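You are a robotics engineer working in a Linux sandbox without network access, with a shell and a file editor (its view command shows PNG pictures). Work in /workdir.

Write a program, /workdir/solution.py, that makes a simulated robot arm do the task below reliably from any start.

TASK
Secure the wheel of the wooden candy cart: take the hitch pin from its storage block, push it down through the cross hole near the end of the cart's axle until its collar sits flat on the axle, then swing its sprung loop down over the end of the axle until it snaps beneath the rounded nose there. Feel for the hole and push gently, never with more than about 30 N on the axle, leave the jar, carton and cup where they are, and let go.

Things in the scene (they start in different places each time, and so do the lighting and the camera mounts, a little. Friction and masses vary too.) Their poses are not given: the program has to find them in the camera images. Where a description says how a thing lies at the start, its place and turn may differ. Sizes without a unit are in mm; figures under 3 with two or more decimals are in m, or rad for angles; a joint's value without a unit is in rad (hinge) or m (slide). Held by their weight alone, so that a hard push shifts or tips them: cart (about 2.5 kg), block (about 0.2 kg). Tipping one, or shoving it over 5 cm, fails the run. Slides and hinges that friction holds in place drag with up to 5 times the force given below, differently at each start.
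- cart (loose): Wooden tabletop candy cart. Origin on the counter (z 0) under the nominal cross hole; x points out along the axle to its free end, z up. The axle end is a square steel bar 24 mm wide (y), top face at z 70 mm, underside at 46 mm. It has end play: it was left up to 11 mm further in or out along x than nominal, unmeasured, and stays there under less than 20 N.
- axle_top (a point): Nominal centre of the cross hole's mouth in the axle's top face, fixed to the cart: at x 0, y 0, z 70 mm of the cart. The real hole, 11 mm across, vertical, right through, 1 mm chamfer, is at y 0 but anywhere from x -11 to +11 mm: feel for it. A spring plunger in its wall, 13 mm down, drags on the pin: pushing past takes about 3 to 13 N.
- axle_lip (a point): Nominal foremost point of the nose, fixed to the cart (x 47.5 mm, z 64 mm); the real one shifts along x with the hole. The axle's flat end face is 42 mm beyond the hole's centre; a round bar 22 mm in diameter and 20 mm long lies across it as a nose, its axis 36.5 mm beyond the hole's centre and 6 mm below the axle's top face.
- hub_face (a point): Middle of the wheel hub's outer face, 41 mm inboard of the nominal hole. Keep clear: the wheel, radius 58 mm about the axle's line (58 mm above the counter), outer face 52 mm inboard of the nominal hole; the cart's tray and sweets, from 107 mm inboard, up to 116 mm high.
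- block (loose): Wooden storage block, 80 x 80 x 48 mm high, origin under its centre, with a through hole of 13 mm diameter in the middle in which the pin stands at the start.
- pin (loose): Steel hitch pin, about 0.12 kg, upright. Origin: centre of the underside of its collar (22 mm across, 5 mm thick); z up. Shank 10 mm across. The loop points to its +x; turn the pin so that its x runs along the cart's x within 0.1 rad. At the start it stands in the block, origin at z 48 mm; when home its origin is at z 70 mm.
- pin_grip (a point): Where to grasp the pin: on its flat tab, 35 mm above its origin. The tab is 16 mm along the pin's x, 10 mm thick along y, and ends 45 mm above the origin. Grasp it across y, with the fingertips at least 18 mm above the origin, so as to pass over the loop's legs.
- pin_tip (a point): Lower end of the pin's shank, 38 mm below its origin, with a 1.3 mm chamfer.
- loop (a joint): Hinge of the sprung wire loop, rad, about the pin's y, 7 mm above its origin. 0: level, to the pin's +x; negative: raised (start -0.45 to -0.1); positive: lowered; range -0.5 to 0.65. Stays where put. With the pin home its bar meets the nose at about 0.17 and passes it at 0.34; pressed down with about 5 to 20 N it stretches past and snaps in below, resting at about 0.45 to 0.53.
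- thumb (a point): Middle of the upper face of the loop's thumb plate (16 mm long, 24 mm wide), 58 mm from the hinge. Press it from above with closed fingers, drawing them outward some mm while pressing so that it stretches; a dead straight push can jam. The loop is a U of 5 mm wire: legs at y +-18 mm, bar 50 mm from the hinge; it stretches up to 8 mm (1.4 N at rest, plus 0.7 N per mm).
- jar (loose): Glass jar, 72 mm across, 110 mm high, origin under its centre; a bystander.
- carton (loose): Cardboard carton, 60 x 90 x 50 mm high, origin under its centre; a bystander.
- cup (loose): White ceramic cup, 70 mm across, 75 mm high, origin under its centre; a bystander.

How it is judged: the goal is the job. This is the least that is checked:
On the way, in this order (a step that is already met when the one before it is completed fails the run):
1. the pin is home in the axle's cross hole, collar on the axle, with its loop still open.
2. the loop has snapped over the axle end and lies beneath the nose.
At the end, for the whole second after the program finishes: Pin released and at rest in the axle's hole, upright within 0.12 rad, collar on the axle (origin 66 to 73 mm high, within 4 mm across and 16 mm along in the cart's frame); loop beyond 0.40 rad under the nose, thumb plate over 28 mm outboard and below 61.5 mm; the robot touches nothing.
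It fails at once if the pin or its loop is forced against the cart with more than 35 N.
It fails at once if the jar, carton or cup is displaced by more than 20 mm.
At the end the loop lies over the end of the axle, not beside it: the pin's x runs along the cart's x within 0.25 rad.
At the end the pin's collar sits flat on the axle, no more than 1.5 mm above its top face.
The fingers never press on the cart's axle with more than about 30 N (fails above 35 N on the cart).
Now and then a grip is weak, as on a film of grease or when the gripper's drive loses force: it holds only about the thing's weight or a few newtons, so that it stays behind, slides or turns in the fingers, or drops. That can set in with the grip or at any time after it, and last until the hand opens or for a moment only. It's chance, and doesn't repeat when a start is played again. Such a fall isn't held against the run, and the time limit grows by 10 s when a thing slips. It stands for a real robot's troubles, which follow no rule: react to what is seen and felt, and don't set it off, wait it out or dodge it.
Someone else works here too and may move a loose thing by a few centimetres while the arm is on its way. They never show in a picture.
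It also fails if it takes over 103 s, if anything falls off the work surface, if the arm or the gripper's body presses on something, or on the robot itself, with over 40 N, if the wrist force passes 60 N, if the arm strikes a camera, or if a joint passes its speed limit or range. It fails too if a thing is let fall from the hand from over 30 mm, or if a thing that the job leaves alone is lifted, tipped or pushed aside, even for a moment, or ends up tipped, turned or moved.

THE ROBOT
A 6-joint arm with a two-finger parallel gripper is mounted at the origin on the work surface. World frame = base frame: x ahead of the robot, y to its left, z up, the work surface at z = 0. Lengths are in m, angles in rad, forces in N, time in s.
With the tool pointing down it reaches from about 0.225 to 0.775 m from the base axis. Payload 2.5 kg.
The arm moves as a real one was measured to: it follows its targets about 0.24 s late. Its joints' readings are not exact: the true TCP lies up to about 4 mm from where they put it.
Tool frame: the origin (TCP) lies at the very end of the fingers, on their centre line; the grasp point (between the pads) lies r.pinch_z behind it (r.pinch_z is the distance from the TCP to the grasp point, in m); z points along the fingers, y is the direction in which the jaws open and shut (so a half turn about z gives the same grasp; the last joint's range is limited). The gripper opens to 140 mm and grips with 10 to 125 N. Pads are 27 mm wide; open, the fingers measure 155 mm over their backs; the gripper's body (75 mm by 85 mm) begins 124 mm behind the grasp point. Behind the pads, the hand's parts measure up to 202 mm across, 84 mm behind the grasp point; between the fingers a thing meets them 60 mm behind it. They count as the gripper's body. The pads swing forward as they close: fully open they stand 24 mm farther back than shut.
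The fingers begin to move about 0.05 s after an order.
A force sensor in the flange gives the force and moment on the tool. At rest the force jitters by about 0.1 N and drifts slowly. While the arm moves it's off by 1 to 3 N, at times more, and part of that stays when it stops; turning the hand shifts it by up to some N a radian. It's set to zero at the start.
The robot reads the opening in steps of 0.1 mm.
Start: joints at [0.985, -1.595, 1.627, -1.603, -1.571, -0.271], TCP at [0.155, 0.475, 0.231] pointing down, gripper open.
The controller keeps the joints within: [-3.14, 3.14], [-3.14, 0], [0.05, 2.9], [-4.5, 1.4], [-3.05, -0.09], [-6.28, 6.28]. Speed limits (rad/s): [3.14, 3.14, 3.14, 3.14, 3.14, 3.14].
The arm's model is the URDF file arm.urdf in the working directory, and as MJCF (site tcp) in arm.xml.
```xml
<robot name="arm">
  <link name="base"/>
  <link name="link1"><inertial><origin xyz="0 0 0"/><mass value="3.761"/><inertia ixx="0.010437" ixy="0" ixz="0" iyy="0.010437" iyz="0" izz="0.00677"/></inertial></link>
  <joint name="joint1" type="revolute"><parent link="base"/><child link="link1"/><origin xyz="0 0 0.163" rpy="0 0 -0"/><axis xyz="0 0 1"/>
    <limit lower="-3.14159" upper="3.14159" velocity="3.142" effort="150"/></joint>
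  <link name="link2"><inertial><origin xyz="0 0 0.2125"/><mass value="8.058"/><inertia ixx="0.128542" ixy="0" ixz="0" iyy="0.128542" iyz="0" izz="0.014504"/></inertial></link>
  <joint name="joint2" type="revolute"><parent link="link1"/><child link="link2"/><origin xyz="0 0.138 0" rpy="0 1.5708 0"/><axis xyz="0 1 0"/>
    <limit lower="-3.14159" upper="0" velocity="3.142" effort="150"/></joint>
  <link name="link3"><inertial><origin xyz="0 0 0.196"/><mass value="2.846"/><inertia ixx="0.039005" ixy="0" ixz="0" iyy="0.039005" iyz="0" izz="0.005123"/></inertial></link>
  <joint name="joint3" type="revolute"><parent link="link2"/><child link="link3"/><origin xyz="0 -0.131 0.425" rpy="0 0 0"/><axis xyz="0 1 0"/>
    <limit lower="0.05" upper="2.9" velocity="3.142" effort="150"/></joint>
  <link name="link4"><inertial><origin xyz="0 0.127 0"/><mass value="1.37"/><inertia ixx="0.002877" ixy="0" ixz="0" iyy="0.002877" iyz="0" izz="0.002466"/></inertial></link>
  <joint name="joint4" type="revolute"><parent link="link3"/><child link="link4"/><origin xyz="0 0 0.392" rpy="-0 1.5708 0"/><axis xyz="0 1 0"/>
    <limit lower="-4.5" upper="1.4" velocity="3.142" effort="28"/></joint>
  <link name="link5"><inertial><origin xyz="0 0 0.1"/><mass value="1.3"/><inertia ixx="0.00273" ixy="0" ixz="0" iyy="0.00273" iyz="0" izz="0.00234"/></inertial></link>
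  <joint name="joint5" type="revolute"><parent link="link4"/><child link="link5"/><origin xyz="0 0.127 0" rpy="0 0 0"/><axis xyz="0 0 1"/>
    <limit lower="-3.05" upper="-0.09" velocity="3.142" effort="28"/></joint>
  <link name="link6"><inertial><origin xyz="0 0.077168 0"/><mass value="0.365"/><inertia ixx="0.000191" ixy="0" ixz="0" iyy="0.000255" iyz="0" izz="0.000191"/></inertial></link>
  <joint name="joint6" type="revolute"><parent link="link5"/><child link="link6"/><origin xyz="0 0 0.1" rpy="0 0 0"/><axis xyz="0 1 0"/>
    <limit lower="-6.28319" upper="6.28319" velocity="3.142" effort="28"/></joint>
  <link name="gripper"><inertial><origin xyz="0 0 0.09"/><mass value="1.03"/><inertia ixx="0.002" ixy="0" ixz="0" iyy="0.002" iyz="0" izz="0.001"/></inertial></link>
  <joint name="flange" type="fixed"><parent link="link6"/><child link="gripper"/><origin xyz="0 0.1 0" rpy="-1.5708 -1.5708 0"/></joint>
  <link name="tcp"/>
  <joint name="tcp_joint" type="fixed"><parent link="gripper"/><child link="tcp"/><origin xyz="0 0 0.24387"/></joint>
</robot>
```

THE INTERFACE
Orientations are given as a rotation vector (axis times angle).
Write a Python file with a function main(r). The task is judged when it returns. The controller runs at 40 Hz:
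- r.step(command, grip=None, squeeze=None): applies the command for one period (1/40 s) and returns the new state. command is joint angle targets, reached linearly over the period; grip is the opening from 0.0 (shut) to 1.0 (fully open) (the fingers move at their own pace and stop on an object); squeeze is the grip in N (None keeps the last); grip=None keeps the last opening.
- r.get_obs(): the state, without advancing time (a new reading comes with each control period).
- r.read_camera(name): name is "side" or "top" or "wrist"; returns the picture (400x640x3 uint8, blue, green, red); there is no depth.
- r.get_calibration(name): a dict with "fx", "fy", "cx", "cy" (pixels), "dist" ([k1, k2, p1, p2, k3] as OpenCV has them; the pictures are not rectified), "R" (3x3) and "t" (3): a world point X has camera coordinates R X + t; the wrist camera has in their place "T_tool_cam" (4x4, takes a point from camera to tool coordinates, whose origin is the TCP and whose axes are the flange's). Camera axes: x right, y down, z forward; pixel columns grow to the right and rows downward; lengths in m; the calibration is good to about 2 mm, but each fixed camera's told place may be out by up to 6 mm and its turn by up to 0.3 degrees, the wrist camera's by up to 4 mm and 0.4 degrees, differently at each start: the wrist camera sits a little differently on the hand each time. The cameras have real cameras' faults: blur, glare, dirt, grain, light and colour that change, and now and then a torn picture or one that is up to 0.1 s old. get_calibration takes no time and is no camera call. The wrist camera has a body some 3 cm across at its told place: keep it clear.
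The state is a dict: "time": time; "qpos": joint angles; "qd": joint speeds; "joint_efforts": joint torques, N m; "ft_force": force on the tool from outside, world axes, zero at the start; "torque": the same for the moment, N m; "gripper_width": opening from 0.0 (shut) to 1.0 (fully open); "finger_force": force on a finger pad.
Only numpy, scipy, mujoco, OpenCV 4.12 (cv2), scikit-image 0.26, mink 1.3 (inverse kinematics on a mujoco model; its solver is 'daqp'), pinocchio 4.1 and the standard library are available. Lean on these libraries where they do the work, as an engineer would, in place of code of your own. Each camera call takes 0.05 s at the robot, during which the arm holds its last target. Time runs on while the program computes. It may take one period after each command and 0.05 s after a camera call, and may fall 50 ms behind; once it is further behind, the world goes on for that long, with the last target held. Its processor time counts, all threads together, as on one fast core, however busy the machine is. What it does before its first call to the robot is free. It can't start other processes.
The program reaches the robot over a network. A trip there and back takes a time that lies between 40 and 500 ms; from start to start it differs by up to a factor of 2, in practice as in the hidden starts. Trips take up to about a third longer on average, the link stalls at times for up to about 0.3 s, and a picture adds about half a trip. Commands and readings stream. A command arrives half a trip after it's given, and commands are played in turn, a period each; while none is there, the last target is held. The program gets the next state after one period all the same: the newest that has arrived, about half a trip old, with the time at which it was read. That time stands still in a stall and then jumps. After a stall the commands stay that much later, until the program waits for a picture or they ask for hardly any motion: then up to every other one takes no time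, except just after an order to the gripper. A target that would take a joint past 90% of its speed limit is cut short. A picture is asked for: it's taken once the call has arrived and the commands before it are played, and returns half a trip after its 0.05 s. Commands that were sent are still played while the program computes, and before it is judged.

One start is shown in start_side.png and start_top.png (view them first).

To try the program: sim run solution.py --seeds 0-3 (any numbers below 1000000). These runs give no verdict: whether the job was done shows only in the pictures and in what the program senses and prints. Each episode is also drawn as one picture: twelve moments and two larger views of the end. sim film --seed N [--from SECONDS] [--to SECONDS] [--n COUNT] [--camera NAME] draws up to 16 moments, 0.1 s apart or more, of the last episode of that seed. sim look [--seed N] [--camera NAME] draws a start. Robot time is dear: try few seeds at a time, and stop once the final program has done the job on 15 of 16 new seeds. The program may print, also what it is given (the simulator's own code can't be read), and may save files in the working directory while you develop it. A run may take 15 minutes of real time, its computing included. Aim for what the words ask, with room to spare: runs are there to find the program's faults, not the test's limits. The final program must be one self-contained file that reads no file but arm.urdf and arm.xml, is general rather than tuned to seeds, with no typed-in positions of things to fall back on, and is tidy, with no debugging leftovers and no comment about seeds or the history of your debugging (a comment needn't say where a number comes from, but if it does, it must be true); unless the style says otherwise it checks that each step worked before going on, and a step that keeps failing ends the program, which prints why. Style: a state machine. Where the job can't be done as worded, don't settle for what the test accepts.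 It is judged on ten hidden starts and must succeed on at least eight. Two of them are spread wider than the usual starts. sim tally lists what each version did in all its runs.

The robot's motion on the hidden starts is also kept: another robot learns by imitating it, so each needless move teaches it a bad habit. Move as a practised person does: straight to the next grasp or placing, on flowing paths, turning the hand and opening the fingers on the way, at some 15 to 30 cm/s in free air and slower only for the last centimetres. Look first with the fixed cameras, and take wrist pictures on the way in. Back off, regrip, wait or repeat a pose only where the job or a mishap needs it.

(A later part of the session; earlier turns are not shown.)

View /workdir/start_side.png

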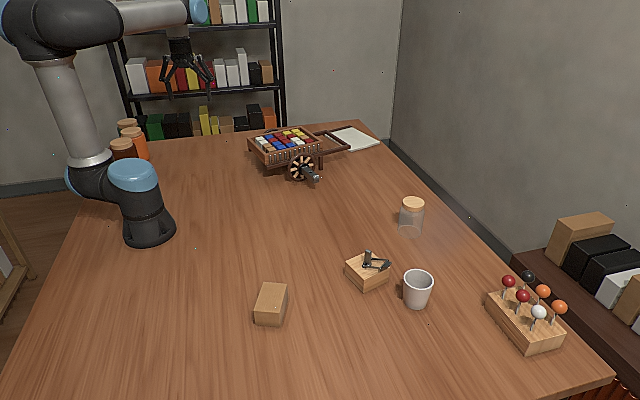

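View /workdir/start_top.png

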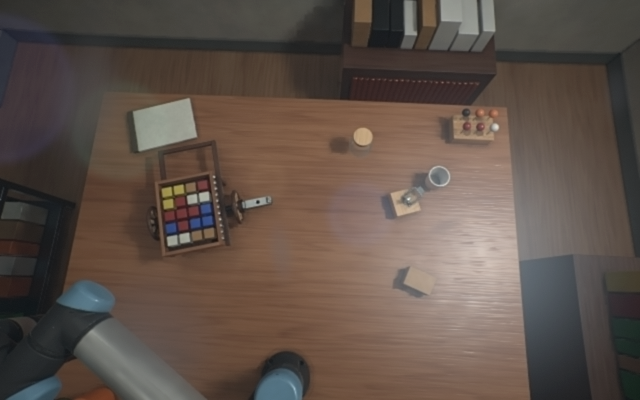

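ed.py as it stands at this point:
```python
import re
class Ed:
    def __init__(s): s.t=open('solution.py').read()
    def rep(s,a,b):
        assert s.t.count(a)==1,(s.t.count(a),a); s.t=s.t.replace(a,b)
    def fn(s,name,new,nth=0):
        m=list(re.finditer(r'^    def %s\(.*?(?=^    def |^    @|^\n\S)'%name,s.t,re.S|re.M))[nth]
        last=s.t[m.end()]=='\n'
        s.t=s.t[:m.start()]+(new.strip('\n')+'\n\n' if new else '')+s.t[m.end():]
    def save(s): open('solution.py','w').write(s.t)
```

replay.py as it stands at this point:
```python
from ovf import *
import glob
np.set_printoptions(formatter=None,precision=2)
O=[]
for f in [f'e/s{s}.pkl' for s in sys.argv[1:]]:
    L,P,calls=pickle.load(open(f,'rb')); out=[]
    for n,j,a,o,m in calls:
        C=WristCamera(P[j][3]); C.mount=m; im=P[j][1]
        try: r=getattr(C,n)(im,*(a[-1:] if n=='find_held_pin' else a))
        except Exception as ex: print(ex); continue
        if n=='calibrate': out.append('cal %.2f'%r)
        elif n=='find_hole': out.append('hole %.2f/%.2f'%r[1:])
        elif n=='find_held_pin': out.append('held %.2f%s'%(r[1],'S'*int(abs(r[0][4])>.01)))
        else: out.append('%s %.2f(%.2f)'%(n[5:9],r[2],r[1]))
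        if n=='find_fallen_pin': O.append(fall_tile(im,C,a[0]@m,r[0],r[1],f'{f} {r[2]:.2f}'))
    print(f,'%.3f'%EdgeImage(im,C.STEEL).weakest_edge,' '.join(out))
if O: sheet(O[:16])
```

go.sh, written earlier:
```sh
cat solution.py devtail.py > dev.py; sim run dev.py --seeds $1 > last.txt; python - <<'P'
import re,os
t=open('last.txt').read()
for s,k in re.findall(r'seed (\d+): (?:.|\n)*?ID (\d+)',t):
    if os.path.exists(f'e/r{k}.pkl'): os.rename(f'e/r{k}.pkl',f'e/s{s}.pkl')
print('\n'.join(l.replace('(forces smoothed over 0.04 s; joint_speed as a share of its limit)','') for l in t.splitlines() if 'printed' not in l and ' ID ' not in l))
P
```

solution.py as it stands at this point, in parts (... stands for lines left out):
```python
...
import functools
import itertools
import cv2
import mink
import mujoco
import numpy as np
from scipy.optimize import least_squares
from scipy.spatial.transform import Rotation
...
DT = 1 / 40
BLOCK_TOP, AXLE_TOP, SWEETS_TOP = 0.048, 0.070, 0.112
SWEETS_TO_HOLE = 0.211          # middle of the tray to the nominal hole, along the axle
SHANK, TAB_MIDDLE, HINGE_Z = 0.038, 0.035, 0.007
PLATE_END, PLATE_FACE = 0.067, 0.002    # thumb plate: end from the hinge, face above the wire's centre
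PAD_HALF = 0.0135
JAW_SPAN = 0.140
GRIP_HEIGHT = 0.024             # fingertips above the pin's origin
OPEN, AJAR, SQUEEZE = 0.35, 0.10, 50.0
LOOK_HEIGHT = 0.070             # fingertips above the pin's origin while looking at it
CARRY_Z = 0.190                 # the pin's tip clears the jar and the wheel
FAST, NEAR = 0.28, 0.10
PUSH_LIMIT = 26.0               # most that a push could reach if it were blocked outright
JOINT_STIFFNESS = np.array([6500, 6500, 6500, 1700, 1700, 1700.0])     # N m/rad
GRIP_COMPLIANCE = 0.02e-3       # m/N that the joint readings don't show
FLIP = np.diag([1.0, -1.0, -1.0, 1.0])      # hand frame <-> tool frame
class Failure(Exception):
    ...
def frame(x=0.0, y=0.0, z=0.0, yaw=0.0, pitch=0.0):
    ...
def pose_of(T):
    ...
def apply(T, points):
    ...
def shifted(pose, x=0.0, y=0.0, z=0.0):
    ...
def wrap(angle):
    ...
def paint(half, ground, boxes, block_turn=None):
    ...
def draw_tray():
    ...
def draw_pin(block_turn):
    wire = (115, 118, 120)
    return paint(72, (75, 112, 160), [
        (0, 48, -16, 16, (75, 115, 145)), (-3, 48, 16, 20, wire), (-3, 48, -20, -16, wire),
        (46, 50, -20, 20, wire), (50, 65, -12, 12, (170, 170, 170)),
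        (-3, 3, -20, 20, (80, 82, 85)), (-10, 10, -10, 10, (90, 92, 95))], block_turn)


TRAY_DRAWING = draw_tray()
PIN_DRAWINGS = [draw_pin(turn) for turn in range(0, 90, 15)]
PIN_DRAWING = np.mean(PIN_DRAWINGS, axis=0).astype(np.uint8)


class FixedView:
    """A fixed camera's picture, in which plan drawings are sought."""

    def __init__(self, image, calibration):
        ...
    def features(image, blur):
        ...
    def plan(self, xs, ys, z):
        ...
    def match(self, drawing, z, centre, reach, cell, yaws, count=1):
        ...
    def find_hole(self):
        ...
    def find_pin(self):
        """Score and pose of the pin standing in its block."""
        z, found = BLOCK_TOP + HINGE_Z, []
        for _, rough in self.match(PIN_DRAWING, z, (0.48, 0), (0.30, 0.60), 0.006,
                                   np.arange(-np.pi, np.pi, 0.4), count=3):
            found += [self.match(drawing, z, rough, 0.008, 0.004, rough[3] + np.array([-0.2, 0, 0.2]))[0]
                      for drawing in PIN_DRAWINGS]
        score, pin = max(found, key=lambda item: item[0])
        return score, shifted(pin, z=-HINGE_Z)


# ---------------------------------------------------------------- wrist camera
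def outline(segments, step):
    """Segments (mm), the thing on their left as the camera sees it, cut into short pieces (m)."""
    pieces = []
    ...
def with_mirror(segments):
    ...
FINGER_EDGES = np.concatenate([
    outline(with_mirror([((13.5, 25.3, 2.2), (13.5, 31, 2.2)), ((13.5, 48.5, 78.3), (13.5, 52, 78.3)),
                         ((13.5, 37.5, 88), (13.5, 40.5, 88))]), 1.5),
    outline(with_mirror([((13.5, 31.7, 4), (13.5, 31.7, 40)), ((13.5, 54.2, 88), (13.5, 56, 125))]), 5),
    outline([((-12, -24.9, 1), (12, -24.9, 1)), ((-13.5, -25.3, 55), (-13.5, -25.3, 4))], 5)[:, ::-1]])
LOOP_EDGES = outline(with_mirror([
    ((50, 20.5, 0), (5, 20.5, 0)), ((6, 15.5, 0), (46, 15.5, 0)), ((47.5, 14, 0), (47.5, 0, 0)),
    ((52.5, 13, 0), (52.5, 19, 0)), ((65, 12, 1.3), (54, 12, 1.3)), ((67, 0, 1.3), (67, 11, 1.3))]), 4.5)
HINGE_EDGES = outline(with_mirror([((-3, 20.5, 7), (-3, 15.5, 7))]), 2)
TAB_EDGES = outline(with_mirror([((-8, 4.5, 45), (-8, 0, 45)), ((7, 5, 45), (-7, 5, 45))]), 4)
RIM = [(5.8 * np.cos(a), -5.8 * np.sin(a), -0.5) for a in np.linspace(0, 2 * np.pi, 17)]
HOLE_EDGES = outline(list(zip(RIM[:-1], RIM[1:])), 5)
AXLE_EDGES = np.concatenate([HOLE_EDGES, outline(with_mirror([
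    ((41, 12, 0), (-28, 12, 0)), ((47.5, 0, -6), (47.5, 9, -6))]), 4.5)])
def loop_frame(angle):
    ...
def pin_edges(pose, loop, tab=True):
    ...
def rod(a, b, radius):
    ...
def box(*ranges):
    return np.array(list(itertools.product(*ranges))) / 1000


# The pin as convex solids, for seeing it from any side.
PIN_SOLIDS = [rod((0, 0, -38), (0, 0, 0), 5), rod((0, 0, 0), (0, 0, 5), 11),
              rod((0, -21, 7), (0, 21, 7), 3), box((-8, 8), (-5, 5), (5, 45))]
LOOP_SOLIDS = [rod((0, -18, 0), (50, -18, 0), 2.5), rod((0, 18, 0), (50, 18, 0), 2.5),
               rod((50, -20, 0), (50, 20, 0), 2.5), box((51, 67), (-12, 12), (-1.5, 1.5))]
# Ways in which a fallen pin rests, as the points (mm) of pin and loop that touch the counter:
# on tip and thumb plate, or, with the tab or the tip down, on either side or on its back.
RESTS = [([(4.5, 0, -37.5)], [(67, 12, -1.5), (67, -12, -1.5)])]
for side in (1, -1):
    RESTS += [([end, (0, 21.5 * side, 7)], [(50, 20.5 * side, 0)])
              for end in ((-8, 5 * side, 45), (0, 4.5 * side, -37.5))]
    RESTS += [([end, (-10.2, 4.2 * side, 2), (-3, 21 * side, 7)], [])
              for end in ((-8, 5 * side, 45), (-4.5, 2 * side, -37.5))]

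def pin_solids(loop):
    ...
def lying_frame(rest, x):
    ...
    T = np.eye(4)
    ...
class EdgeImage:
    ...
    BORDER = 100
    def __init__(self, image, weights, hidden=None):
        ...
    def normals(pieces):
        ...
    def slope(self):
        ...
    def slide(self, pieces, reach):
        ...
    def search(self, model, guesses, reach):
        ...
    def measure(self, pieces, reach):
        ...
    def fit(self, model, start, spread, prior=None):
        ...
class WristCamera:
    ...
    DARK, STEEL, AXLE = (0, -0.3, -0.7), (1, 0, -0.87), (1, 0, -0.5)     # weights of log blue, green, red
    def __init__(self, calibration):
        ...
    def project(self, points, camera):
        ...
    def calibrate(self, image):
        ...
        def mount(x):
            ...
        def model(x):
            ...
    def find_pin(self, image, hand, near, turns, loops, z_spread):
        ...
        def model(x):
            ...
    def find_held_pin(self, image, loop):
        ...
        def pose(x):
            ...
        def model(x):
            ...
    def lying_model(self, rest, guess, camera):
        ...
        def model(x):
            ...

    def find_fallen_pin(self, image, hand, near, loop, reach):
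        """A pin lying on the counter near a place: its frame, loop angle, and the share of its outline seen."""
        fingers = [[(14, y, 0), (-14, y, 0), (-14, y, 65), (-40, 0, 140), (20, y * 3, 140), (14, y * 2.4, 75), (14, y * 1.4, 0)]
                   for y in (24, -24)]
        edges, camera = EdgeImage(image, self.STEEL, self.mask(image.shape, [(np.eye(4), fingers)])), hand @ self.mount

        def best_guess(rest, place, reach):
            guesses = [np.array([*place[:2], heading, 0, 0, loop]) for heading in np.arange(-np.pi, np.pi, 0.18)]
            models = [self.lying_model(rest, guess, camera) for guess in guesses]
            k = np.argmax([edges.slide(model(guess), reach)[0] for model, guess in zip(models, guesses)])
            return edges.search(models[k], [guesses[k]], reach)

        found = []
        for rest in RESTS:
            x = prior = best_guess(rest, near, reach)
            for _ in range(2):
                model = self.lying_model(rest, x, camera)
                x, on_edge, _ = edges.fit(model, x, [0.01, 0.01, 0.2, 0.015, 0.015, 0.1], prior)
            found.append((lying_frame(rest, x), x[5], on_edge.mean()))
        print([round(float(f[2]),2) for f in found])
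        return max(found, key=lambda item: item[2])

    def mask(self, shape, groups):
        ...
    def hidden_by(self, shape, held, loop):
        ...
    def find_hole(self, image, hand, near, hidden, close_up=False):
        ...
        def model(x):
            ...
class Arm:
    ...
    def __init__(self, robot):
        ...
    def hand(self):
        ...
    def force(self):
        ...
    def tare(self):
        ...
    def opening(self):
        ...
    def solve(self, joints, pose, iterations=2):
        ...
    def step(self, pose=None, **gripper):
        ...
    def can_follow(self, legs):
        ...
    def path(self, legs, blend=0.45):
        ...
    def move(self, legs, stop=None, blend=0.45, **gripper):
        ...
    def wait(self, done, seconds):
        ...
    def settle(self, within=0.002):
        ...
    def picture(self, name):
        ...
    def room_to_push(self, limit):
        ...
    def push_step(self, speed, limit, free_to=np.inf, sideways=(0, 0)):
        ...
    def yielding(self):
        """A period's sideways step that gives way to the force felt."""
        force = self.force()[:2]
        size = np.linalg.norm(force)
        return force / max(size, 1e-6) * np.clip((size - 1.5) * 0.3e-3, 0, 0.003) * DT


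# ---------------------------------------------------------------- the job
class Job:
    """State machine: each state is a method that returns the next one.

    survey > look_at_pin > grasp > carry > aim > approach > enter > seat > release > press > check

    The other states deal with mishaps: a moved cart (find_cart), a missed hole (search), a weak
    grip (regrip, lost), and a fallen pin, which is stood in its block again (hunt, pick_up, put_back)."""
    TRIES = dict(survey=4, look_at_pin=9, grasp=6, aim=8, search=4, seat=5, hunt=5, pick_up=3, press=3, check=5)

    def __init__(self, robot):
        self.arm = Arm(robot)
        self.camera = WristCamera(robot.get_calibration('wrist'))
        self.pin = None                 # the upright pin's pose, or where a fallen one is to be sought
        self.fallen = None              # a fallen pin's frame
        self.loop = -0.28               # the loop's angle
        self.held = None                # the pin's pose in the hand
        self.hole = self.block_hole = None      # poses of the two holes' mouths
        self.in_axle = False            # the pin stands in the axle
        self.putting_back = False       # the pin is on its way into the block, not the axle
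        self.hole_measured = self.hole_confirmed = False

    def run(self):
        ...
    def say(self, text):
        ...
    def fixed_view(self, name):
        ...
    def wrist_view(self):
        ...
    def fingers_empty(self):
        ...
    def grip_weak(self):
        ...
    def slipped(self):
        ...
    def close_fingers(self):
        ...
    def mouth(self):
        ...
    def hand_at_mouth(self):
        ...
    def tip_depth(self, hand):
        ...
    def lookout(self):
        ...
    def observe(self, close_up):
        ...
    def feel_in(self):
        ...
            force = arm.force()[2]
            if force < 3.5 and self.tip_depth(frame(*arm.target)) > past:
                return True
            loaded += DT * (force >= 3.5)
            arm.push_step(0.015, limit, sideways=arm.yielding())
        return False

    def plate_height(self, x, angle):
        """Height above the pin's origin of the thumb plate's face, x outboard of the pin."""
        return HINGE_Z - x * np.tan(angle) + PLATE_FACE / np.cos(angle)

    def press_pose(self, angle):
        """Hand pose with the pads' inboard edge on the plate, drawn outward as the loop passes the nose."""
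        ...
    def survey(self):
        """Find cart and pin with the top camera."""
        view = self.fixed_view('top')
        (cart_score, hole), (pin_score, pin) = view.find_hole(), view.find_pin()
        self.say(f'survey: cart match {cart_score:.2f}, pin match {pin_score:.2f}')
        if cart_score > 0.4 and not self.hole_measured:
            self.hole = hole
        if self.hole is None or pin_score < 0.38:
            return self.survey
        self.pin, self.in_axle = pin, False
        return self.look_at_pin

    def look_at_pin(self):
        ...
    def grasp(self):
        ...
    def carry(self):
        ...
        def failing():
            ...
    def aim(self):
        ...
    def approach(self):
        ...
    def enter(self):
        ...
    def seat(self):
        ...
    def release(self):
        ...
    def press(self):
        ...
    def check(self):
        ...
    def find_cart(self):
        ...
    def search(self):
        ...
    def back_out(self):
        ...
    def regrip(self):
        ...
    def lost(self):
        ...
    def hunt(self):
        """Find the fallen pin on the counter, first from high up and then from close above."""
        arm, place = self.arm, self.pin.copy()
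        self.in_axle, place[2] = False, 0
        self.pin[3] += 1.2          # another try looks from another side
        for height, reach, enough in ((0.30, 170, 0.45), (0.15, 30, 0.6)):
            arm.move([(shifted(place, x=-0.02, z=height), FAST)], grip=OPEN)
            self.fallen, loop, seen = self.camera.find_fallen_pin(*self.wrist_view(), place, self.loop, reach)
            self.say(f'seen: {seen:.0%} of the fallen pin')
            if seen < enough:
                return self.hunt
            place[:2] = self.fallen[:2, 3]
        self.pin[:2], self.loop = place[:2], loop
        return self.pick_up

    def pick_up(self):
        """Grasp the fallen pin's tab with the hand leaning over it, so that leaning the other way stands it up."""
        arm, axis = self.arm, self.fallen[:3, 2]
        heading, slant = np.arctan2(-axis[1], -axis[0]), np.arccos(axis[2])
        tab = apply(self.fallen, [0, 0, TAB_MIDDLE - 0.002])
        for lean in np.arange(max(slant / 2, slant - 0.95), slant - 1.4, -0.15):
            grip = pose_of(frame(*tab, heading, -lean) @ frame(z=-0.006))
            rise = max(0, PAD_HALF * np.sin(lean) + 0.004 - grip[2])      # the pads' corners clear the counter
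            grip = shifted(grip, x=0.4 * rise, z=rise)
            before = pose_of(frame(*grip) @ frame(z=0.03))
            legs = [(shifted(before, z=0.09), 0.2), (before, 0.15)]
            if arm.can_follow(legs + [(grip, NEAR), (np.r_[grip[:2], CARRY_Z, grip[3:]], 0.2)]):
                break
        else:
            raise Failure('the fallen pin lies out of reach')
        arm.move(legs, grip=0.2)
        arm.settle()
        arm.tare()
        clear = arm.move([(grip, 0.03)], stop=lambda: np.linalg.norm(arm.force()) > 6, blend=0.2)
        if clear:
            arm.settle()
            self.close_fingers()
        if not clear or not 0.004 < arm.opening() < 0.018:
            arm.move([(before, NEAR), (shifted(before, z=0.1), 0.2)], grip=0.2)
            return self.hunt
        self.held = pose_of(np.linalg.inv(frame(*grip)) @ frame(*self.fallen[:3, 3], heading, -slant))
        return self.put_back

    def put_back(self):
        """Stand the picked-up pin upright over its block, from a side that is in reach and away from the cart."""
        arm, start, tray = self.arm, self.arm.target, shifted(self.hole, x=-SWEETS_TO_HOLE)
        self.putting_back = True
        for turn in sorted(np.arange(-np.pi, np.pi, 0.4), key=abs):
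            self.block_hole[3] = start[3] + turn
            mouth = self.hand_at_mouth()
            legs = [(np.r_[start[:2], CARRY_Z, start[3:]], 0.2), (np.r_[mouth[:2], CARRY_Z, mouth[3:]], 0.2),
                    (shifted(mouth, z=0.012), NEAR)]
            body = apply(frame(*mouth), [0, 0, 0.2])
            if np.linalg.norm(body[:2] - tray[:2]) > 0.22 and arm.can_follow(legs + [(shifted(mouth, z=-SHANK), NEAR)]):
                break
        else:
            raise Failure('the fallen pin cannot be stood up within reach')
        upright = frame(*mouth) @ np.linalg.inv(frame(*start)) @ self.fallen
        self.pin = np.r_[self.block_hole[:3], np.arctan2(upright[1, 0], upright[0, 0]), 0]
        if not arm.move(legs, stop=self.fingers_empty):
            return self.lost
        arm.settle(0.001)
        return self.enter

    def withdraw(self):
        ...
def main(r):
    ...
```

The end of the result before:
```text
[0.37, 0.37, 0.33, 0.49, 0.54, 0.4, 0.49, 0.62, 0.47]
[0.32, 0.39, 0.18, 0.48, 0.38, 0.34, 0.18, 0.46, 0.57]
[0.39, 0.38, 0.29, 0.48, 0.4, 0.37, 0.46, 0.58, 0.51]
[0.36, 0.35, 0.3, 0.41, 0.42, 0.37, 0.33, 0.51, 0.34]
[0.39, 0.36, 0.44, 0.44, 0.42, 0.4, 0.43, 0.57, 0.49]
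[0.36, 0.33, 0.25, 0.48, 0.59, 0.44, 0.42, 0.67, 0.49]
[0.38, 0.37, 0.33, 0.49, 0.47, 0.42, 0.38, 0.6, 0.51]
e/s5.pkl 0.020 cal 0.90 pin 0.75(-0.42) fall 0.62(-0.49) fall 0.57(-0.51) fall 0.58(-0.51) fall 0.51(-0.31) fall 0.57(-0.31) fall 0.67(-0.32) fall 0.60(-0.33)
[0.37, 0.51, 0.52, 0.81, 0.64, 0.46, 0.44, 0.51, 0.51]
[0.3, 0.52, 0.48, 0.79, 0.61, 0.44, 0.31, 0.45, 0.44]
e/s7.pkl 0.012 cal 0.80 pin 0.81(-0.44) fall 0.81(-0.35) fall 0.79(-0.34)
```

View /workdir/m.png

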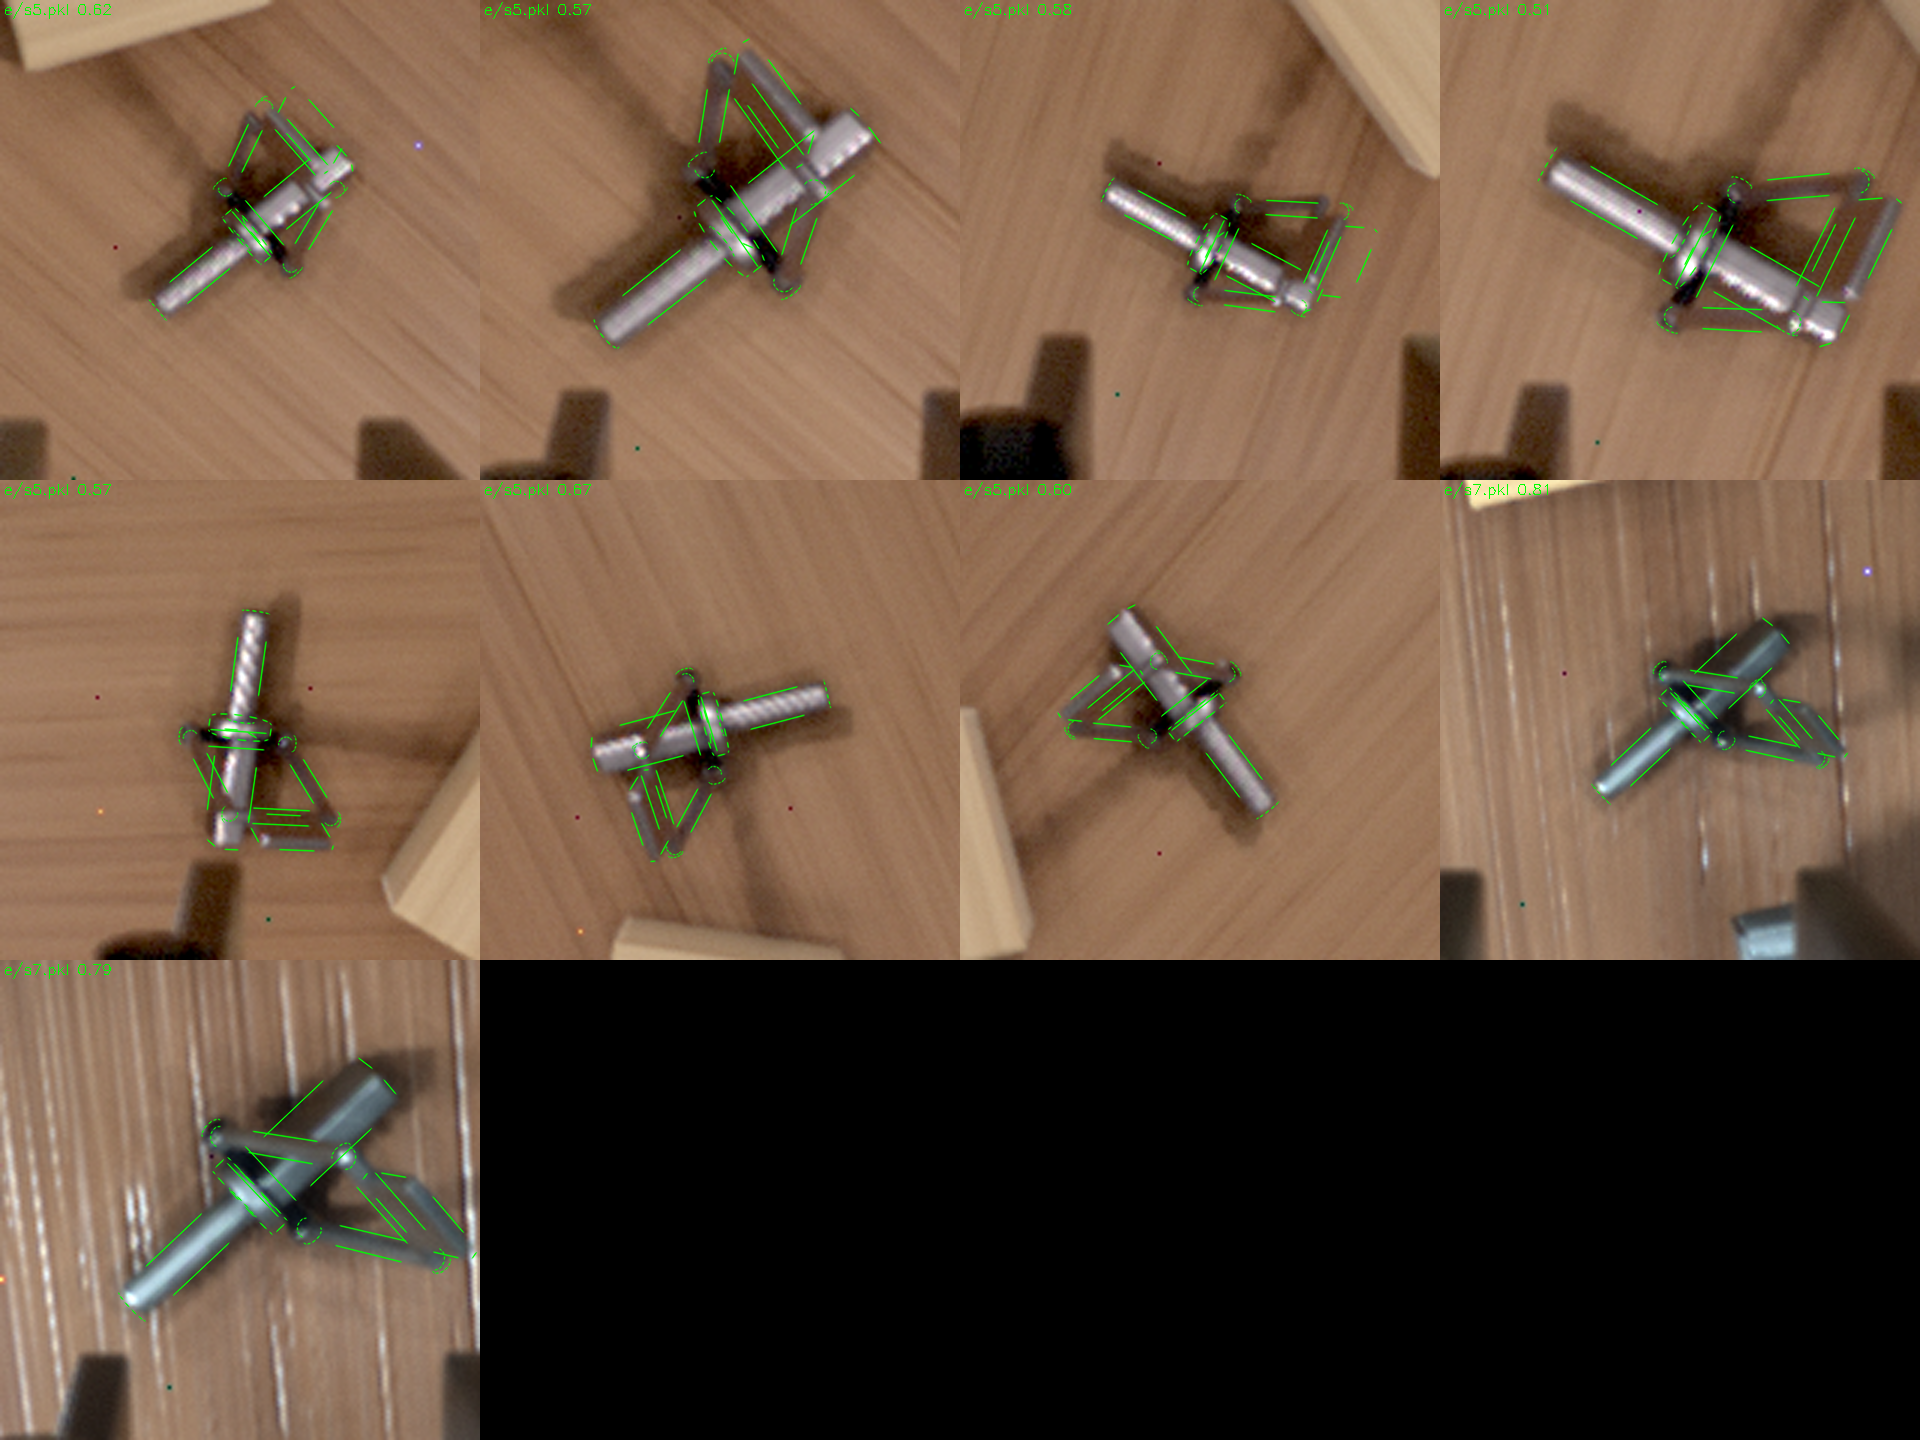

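```bash
cd /workdir; python - <<'E'
from ed import *
e=Ed()
e.rep('''    RESTS += [([end, (-10.2, 4.2 * side, 2), (-3, 21 * side, 7)], [])
              for end in ((-8, 5 * side, 45), (-4.5, 2 * side, -37.5))]
''','''    RESTS += [([(-8, 5 * side, 45), (-10.2, 4.2 * side, 2), (-3, 21 * side, 7)], [])]
''')
e.rep("# on tip and thumb plate, or, with the tab or the tip down, on either side or on its back.","# on tip and thumb plate, on either side with the tab or the tip down, or on its back.")
a=e.t.index("        def best_guess("); b=e.t.index("        return max(found, key=lambda item: item[2])")
e.t=e.t[:a]+'''        def best_guess(rest, guesses, reach):
            models = [self.lying_model(rest, guess, camera) for guess in guesses]
            k = np.argmax([edges.slide(model(guess), reach)[0] for model, guess in zip(models, guesses)])
            return edges.search(models[k], [guesses[k]], reach)

        found = []
        for rest in RESTS:
            x = best_guess(rest, [np.r_[near[:2], heading, 0, 0, loop] for heading in np.arange(-np.pi, np.pi, 0.18)], reach)
            x = prior = best_guess(rest, [np.r_[x[:2], x[2] + turn, 0, 0, angle] for turn in (-0.07, 0, 0.07)
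                                          for angle in np.arange(-0.5, 0.25, 0.1)], 14)
            for _ in range(2):
                x, on_edge, _ = edges.fit(self.lying_model(rest, x, camera), x, [0.01, 0.01, 0.2, 0.015, 0.015, 0.1], prior)
            found.append((lying_frame(rest, x), x[5], on_edge.mean()))
        print([round(float(f[2]),2) for f in found])
'''+e.t[b:]
e.rep("(0.15, 30, 0.6)","(0.15, 30, 0.55)")
e.save()
E
python replay.py 5 7 6 1 | grep -v '^e'; bash go.sh 3,5,7 extra_drop2.py
```

```text
[0.36, 0.36, 0.33, 0.53, 0.48, 0.37, 0.59]
[0.31, 0.43, 0.21, 0.55, 0.37, 0.24, 0.45]
[0.36, 0.38, 0.31, 0.43, 0.36, 0.38, 0.49]
[0.32, 0.38, 0.34, 0.37, 0.37, 0.36, 0.46]
[0.41, 0.34, 0.44, 0.41, 0.34, 0.4, 0.56]
[0.35, 0.38, 0.25, 0.51, 0.44, 0.41, 0.5]
[0.41, 0.34, 0.27, 0.65, 0.41, 0.41, 0.62]
[0.38, 0.53, 0.53, 0.81, 0.4, 0.44, 0.52]
[0.32, 0.52, 0.47, 0.81, 0.4, 0.33, 0.5]
[0.84, 0.38, 0.41, 0.39, 0.35, 0.31, 0.37]
[0.76, 0.36, 0.24, 0.22, 0.3, 0.11, 0.26]
[0.97, 0.41, 0.38, 0.38, 0.44, 0.43, 0.44]
[0.85, 0.38, 0.33, 0.28, 0.4, 0.31, 0.4]
seed 3: ran (52.6 s, 2.48 s of it while the program computed)
  peaks : {'wrist_N': 23.08, 'joint_speed': 0.54}; upsets: ['cart was moved 25 mm at 2.1 s']
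      0.2 s  survey: cart match 0.63, pin match 0.64
      4.5 s  seen: 86% of the fingers
      4.5 s  seen: 74% of the pin, loop at -0.29
      5.9 s  fingers closed to 7.3 mm
      8.4 s  the pin has left the fingers
    [0.36, 0.4, 0.47, 0.55, 0.4, 0.36, 0.85]
     10.2 s  seen: 85% of the fallen pin
    [0.36, 0.44, 0.27, 0.49, 0.32, 0.33, 0.73]
     13.1 s  seen: 73% of the fallen pin
     19.1 s  fingers closed to 6.6 mm
     31.7 s  seated: drag 1 N, then 8 N at +0.5 mm
     34.7 s  seen: 85% of the pin, loop at -0.21
     36.2 s  fingers closed to 7.3 mm
     39.3 s  seen: 69% of the pin, 100% of the rim, 83% of the bar
     40.9 s  seen: 72% of the pin, 100% of the rim, 75% of the bar
     45.8 s  seated: drag 4 N, then 12 N at +0.0 mm
     49.5 s  pressed with up to 2 N
     51.2 s  seen: 76% of the pin, loop at 0.44
    done: the pin is home and its loop is shut
seed 5: stopped at 19.62 s: the force at the wrist passed 60 N (19.62 s, 2.47 s of it while the program computed)
  peaks : {'wrist_N': 60.14, 'joint_speed': 0.41}
      0.1 s  survey: cart match 0.72, pin match 0.64
      4.8 s  seen: 86% of the fingers
      4.8 s  seen: 75% of the pin, loop at -0.42
      6.2 s  fingers closed to 7.3 mm
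      8.8 s  the pin has left the fingers
    [0.38, 0.42, 0.36, 0.63, 0.45, 0.36, 0.5]
     10.6 s  seen: 63% of the fallen pin
    [0.31, 0.41, 0.3, 0.69, 0.3, 0.41, 0.55]
     13.5 s  seen: 69% of the fallen pin
seed 7: stopped at 16.54 s: the force at the wrist passed 60 N (16.54 s, 2.43 s of it while the program computed)
  peaks : {'wrist_N': 70.81, 'joint_speed': 0.55}
      0.2 s  survey: cart match 0.66, pin match 0.57
      4.3 s  seen: 80% of the fingers
      4.3 s  seen: 81% of the pin, loop at -0.44
      5.6 s  fingers closed to 7.3 mm
      8.1 s  the pin has left the fingers
    [0.35, 0.52, 0.51, 0.87, 0.39, 0.44, 0.35]
      9.7 s  seen: 87% of the fallen pin
    [0.52, 0.46, 0.49, 0.77, 0.4, 0.55, 0.52]
     12.8 s  seen: 77% of the fallen pin
seed 3 drawn, picture: /workdir/pics/film_54_3.png
seed 5 drawn, picture: /workdir/pics/film_54_5.png
seed 7 drawn, picture: /workdir/pics/film_54_7.png
3 run
```

```bash
cd /workdir; sim film --seed 7 --from 15.6 --to 16.6 --n 8 --camera wrist; sim film --seed 5 --from 18.7 --to 19.7 --n 8 --camera wrist; python -c "
import cv2,numpy as np,glob,os
f=sorted(glob.glob('pics/part*'),key=os.path.getmtime)[-2:]; cv2.imwrite('m.png',np.vstack([cv2.imread(x) for x in f]))"
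```

View /workdir/m.png

```text
picture: /workdir/pics/part_2_7.png
picture: /workdir/pics/part_3_5.png
```

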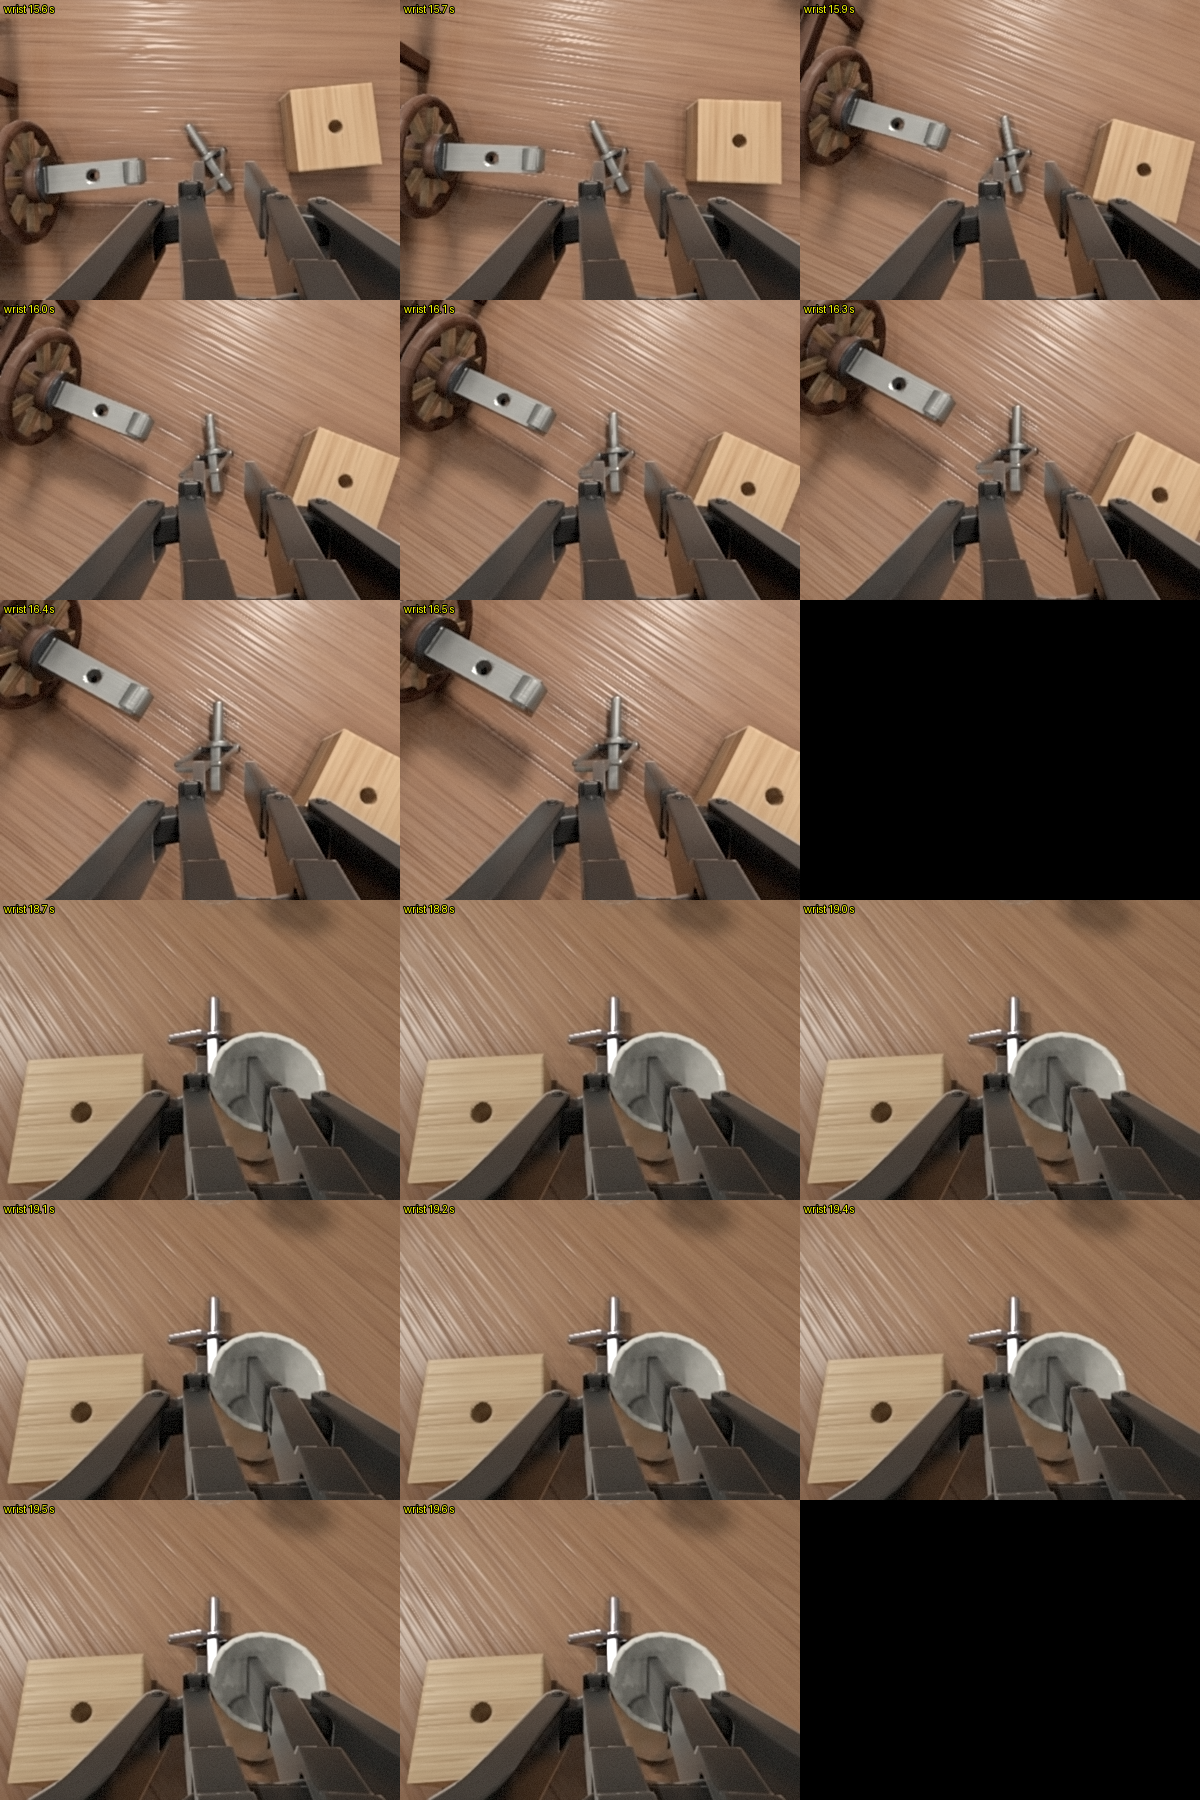

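```bash
cd /workdir; python - <<'E'
from ed import *
e=Ed()
e.rep('''TRAY_DRAWING = draw_tray()
''','''def draw_round(*discs):
    image = paint(54, (75, 112, 160), [])
    for radius, colour in discs:
        cv2.circle(image, (54, 54), radius, colour, -1)
    return image


TRAY_DRAWING = draw_tray()
CUP_DRAWING = draw_round((35, (215, 215, 215)), (29, (140, 140, 140)))
JAR_DRAWING = draw_round((33, (120, 180, 220)))
''')
e.rep('''        return score, shifted(pin, z=-HINGE_Z)
''','''        return score, shifted(pin, z=-HINGE_Z)

    def find_tall_things(self):
        """The middles of the cup's rim and of the jar's lid."""
        return [self.match(drawing, z, (0.52, 0), (0.34, 0.60), 0.005, [0.0])[0][1][:3]
                for drawing, z in ((CUP_DRAWING, 0.075), (JAR_DRAWING, 0.110))]
''')
e.rep('''# ---------------------------------------------------------------- the job
''','''# ---------------------------------------------------------------- the job
# Points on the hand with its fingers a little open: pads, links, body and camera.
HAND_POINTS = np.concatenate([
    box((-13, 13), (-21, 0, 21), (0, 20, 40, 60)), box((-18, 18), (-48, -24, 0, 24, 48), (80, 100, 120)),
    box((-38, 38), (-43, 0, 43), (143, 175, 210, 244)), box((50, 80), (2, 32), (205, 240))])


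''')
e.rep('''        view = self.fixed_view('top')
''','''        view = self.overview = self.fixed_view('top')
''')
e.rep("        self.pin = None   ","        self.overview = None            # the top camera's last view of the scene\n        self.pin = None   ")
e.rep('''    def plate_height(''','''    def obstacles(self):
        """The things on the counter as rows of (x, y, height, radius)."""
        cart = [(0.025, 0, 0.076, 0.025), (-0.02, 0, 0.076, 0.025), (-SWEETS_TO_HOLE, 0, 0.116, 0.14)]
        cart += [(-0.06, y, 0.116, 0.018) for y in (-0.04, -0.015, 0.015, 0.04)]
        return np.array([(*shifted(self.hole, x, y)[:2], height, radius) for x, y, height, radius in cart]
                        + [(*top, 0.045) for top in self.overview.find_tall_things()] + [(*self.block_hole[:3], 0.05)])

    def hand_clear(self, poses, obstacles):
        points = np.concatenate([apply(frame(*pose), HAND_POINTS) for pose in poses])[:, None]
        within = np.linalg.norm(points[..., :2] - obstacles[:, :2], axis=2) < obstacles[:, 3]
        return not (within & (points[..., 2] < obstacles[:, 2] + 0.004)).any()

    def plate_height(''')
e.fn('pick_up','''
    def pick_up(self):
        """Grasp the fallen pin's tab with the hand leaning over it, so that leaning the other way stands it up."""
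        arm, axis, obstacles = self.arm, self.fallen[:3, 2], self.obstacles()
        heading, slant = np.arctan2(-axis[1], -axis[0]), np.arccos(axis[2])
        loop = apply(self.fallen @ loop_frame(self.loop), LOOP_EDGES[:, 0])
        best_lean = max(slant / 2, slant - 0.95)
        leans = sorted(np.arange(slant - 1.45, min(slant, 1.1), 0.1), key=lambda lean: abs(lean - best_lean))
        for lean, along in itertools.product(leans, (0.033, 0.039, 0.045)):
            grip = pose_of(frame(*apply(self.fallen, [0, 0, along]), heading, -lean) @ frame(z=-0.006))
            rise = max(0, PAD_HALF * abs(np.sin(lean)) + 0.004 - grip[2])      # the pads' corners clear the counter
            grip = shifted(grip, x=0.4 * rise, z=rise)
            before = pose_of(frame(*grip) @ frame(z=0.05))
            x, y, z = apply(np.linalg.inv(frame(*grip)), loop).T
            if ((np.abs(x) < PAD_HALF + 0.003) & (np.abs(y) < 0.025) & (z > -0.003)).any():
                continue
            legs = [(np.r_[before[:2], CARRY_Z - 0.03, before[3:]], 0.2), (before, NEAR)]
            if (self.hand_clear([grip, before], obstacles)
                    and arm.can_follow(legs + [(grip, NEAR), (np.r_[grip[:2], CARRY_Z, grip[3:]], 0.2)])):
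                break
        else:
            raise Failure('the fallen pin lies where the hand cannot get at it')
        arm.move(legs, grip=0.2)
        arm.settle()
        arm.tare()
        clear = arm.move([(grip, 0.025)], stop=lambda: np.linalg.norm(arm.force()) > 4, blend=0.2)
        if clear:
            arm.settle()
            self.close_fingers()
        if not clear or not 0.004 < arm.opening() < 0.018:
            arm.move([(before, 0.15), (shifted(before, z=0.1), 0.2)], blend=0.1, grip=0.2)
            return self.hunt
        self.held = pose_of(np.linalg.inv(frame(*grip)) @ frame(*self.fallen[:3, 3], heading, -slant))
        return self.put_back
''')
e.rep("from a side that is in reach and away from the cart.","from a side that is in reach and free.")
e.rep("arm, start, tray = self.arm, self.arm.target, shifted(self.hole, x=-SWEETS_TO_HOLE)","arm, start, obstacles = self.arm, self.arm.target, self.obstacles()")
e.rep('''            body = apply(frame(*mouth), [0, 0, 0.2])
            if np.linalg.norm(body[:2] - tray[:2]) > 0.22 and arm.can_follow(legs + [(shifted(mouth, z=-SHANK), NEAR)]):''','''            home = shifted(mouth, z=-SHANK)
            if self.hand_clear([home], obstacles) and arm.can_follow(legs + [(home, NEAR)]):''')
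e.rep("        print([round(float(f[2]),2) for f in found])\n","")
e.save()
E
python - <<'E'
from solution import *
import pickle,glob
for f in sorted(glob.glob('d/*')):
    D=pickle.load(open(f,'rb')); print([(p[:2]*1e3).round().astype(int).tolist() for p in FixedView(D['top'],D['ctop']).find_tall_things()],end=' ')
E
bash go.sh 7,10 extra_drop2.py;  bash go.sh 11,12 extra_drop.py
```

```text
[[630, -450], [740, -240]] [[585, -365], [700, -160]] [[660, -405], [745, -270]] [[570, -445], [740, -280]] [[590, -420], [745, -185]] [[665, -455], [755, -220]] [[615, -415], [730, -255]] [[545, -395], [735, -270]] [[595, -370], [740, -215]] [[605, -425], [725, -200]] [[590, -385], [740, -175]] [[635, -425], [730, -210]] [[565, -400], [730, -255]] [[620, -380], [725, -205]] [[665, -430], [765, -210]] [[655, -400], [710, -200]] [[625, -370], [755, -225]] [[600, -465], [745, -225]] [[580, -465], [740, -175]] [[600, -460], [685, -155]] [[595, -430], [770, -175]] [[610, -460], [710, -250]] [[570, -455], [720, -170]] [[560, -415], [730, -195]] seed 7: ran (21.55 s, 2.51 s of it while the program computed)
  peaks : {'wrist_N': 9.91, 'joint_speed': 0.61}
      0.2 s  survey: cart match 0.66, pin match 0.57
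      4.3 s  seen: 80% of the fingers
      4.3 s  seen: 81% of the pin, loop at -0.44
      5.6 s  fingers closed to 7.3 mm
      8.1 s  the pin has left the fingers
      9.7 s  seen: 87% of the fallen pin
     12.8 s  seen: 73% of the fallen pin
     20.1 s  fingers closed to 6.5 mm
    stopped: the fallen pin cannot be stood up within reach
seed 10: ran (21.52 s, 4.63 s of it while the program computed)
  peaks : {'wrist_N': 9.01, 'joint_speed': 0.55}
      0.2 s  survey: cart match 0.68, pin match 0.68
      4.2 s  seen: 90% of the fingers
      4.2 s  seen: 81% of the pin, loop at -0.09
      5.7 s  fingers closed to 7.3 mm
      8.2 s  the pin has left the fingers
     10.0 s  seen: 70% of the fallen pin
     13.3 s  seen: 43% of the fallen pin
     16.3 s  seen: 64% of the fallen pin
     19.2 s  seen: 68% of the fallen pin
    stopped: the fallen pin lies where the hand cannot get at it
seed 7 drawn, picture: /workdir/pics/film_56_7.png
seed 10 drawn, picture: /workdir/pics/film_56_10.png
2 run
seed 11: ran (14.87 s, 2.58 s of it while the program computed)
  peaks : {'wrist_N': 4.99, 'joint_speed': 0.27}
      0.2 s  survey: cart match 0.77, pin match 0.48
      4.8 s  seen: 64% of the fingers
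      4.8 s  seen: 75% of the pin, loop at -0.22
      6.2 s  fingers closed to 7.3 mm
      7.8 s  the pin has left the fingers
      9.5 s  seen: 80% of the fallen pin
     12.4 s  seen: 82% of the fallen pin
    stopped: the fallen pin lies where the hand cannot get at it
seed 12: ran (52.13 s, 2.54 s of it while the program computed)
  peaks : {'wrist_N': 27.7, 'joint_speed': 0.5}
      0.1 s  survey: cart match 0.63, pin match 0.55
      4.2 s  seen: 73% of the fingers
      4.2 s  seen: 87% of the pin, loop at -0.12
      5.5 s  fingers closed to 7.3 mm
      7.3 s  the pin has left the fingers
      8.9 s  seen: 84% of the fallen pin
     11.8 s  seen: 86% of the fallen pin
     19.1 s  fingers closed to 6.9 mm
     30.8 s  seated: drag 1 N, then 8 N at +2.5 mm
     35.2 s  seen: 87% of the pin, loop at -0.01
     36.6 s  fingers closed to 7.3 mm
     39.2 s  seen: 84% of the pin, 100% of the rim, 100% of the bar
     40.6 s  seen: 79% of the pin, 100% of the rim, 100% of the bar
     45.2 s  seated: drag 9 N, then 17 N at +0.3 mm
     48.9 s  pressed with up to 2 N
     50.8 s  seen: 78% of the pin, loop at 0.37
    done: the pin is home and its loop is shut
seed 11 drawn, picture: /workdir/pics/film_58_11.png
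seed 12 drawn, picture: /workdir/pics/film_58_12.png
2 run
```

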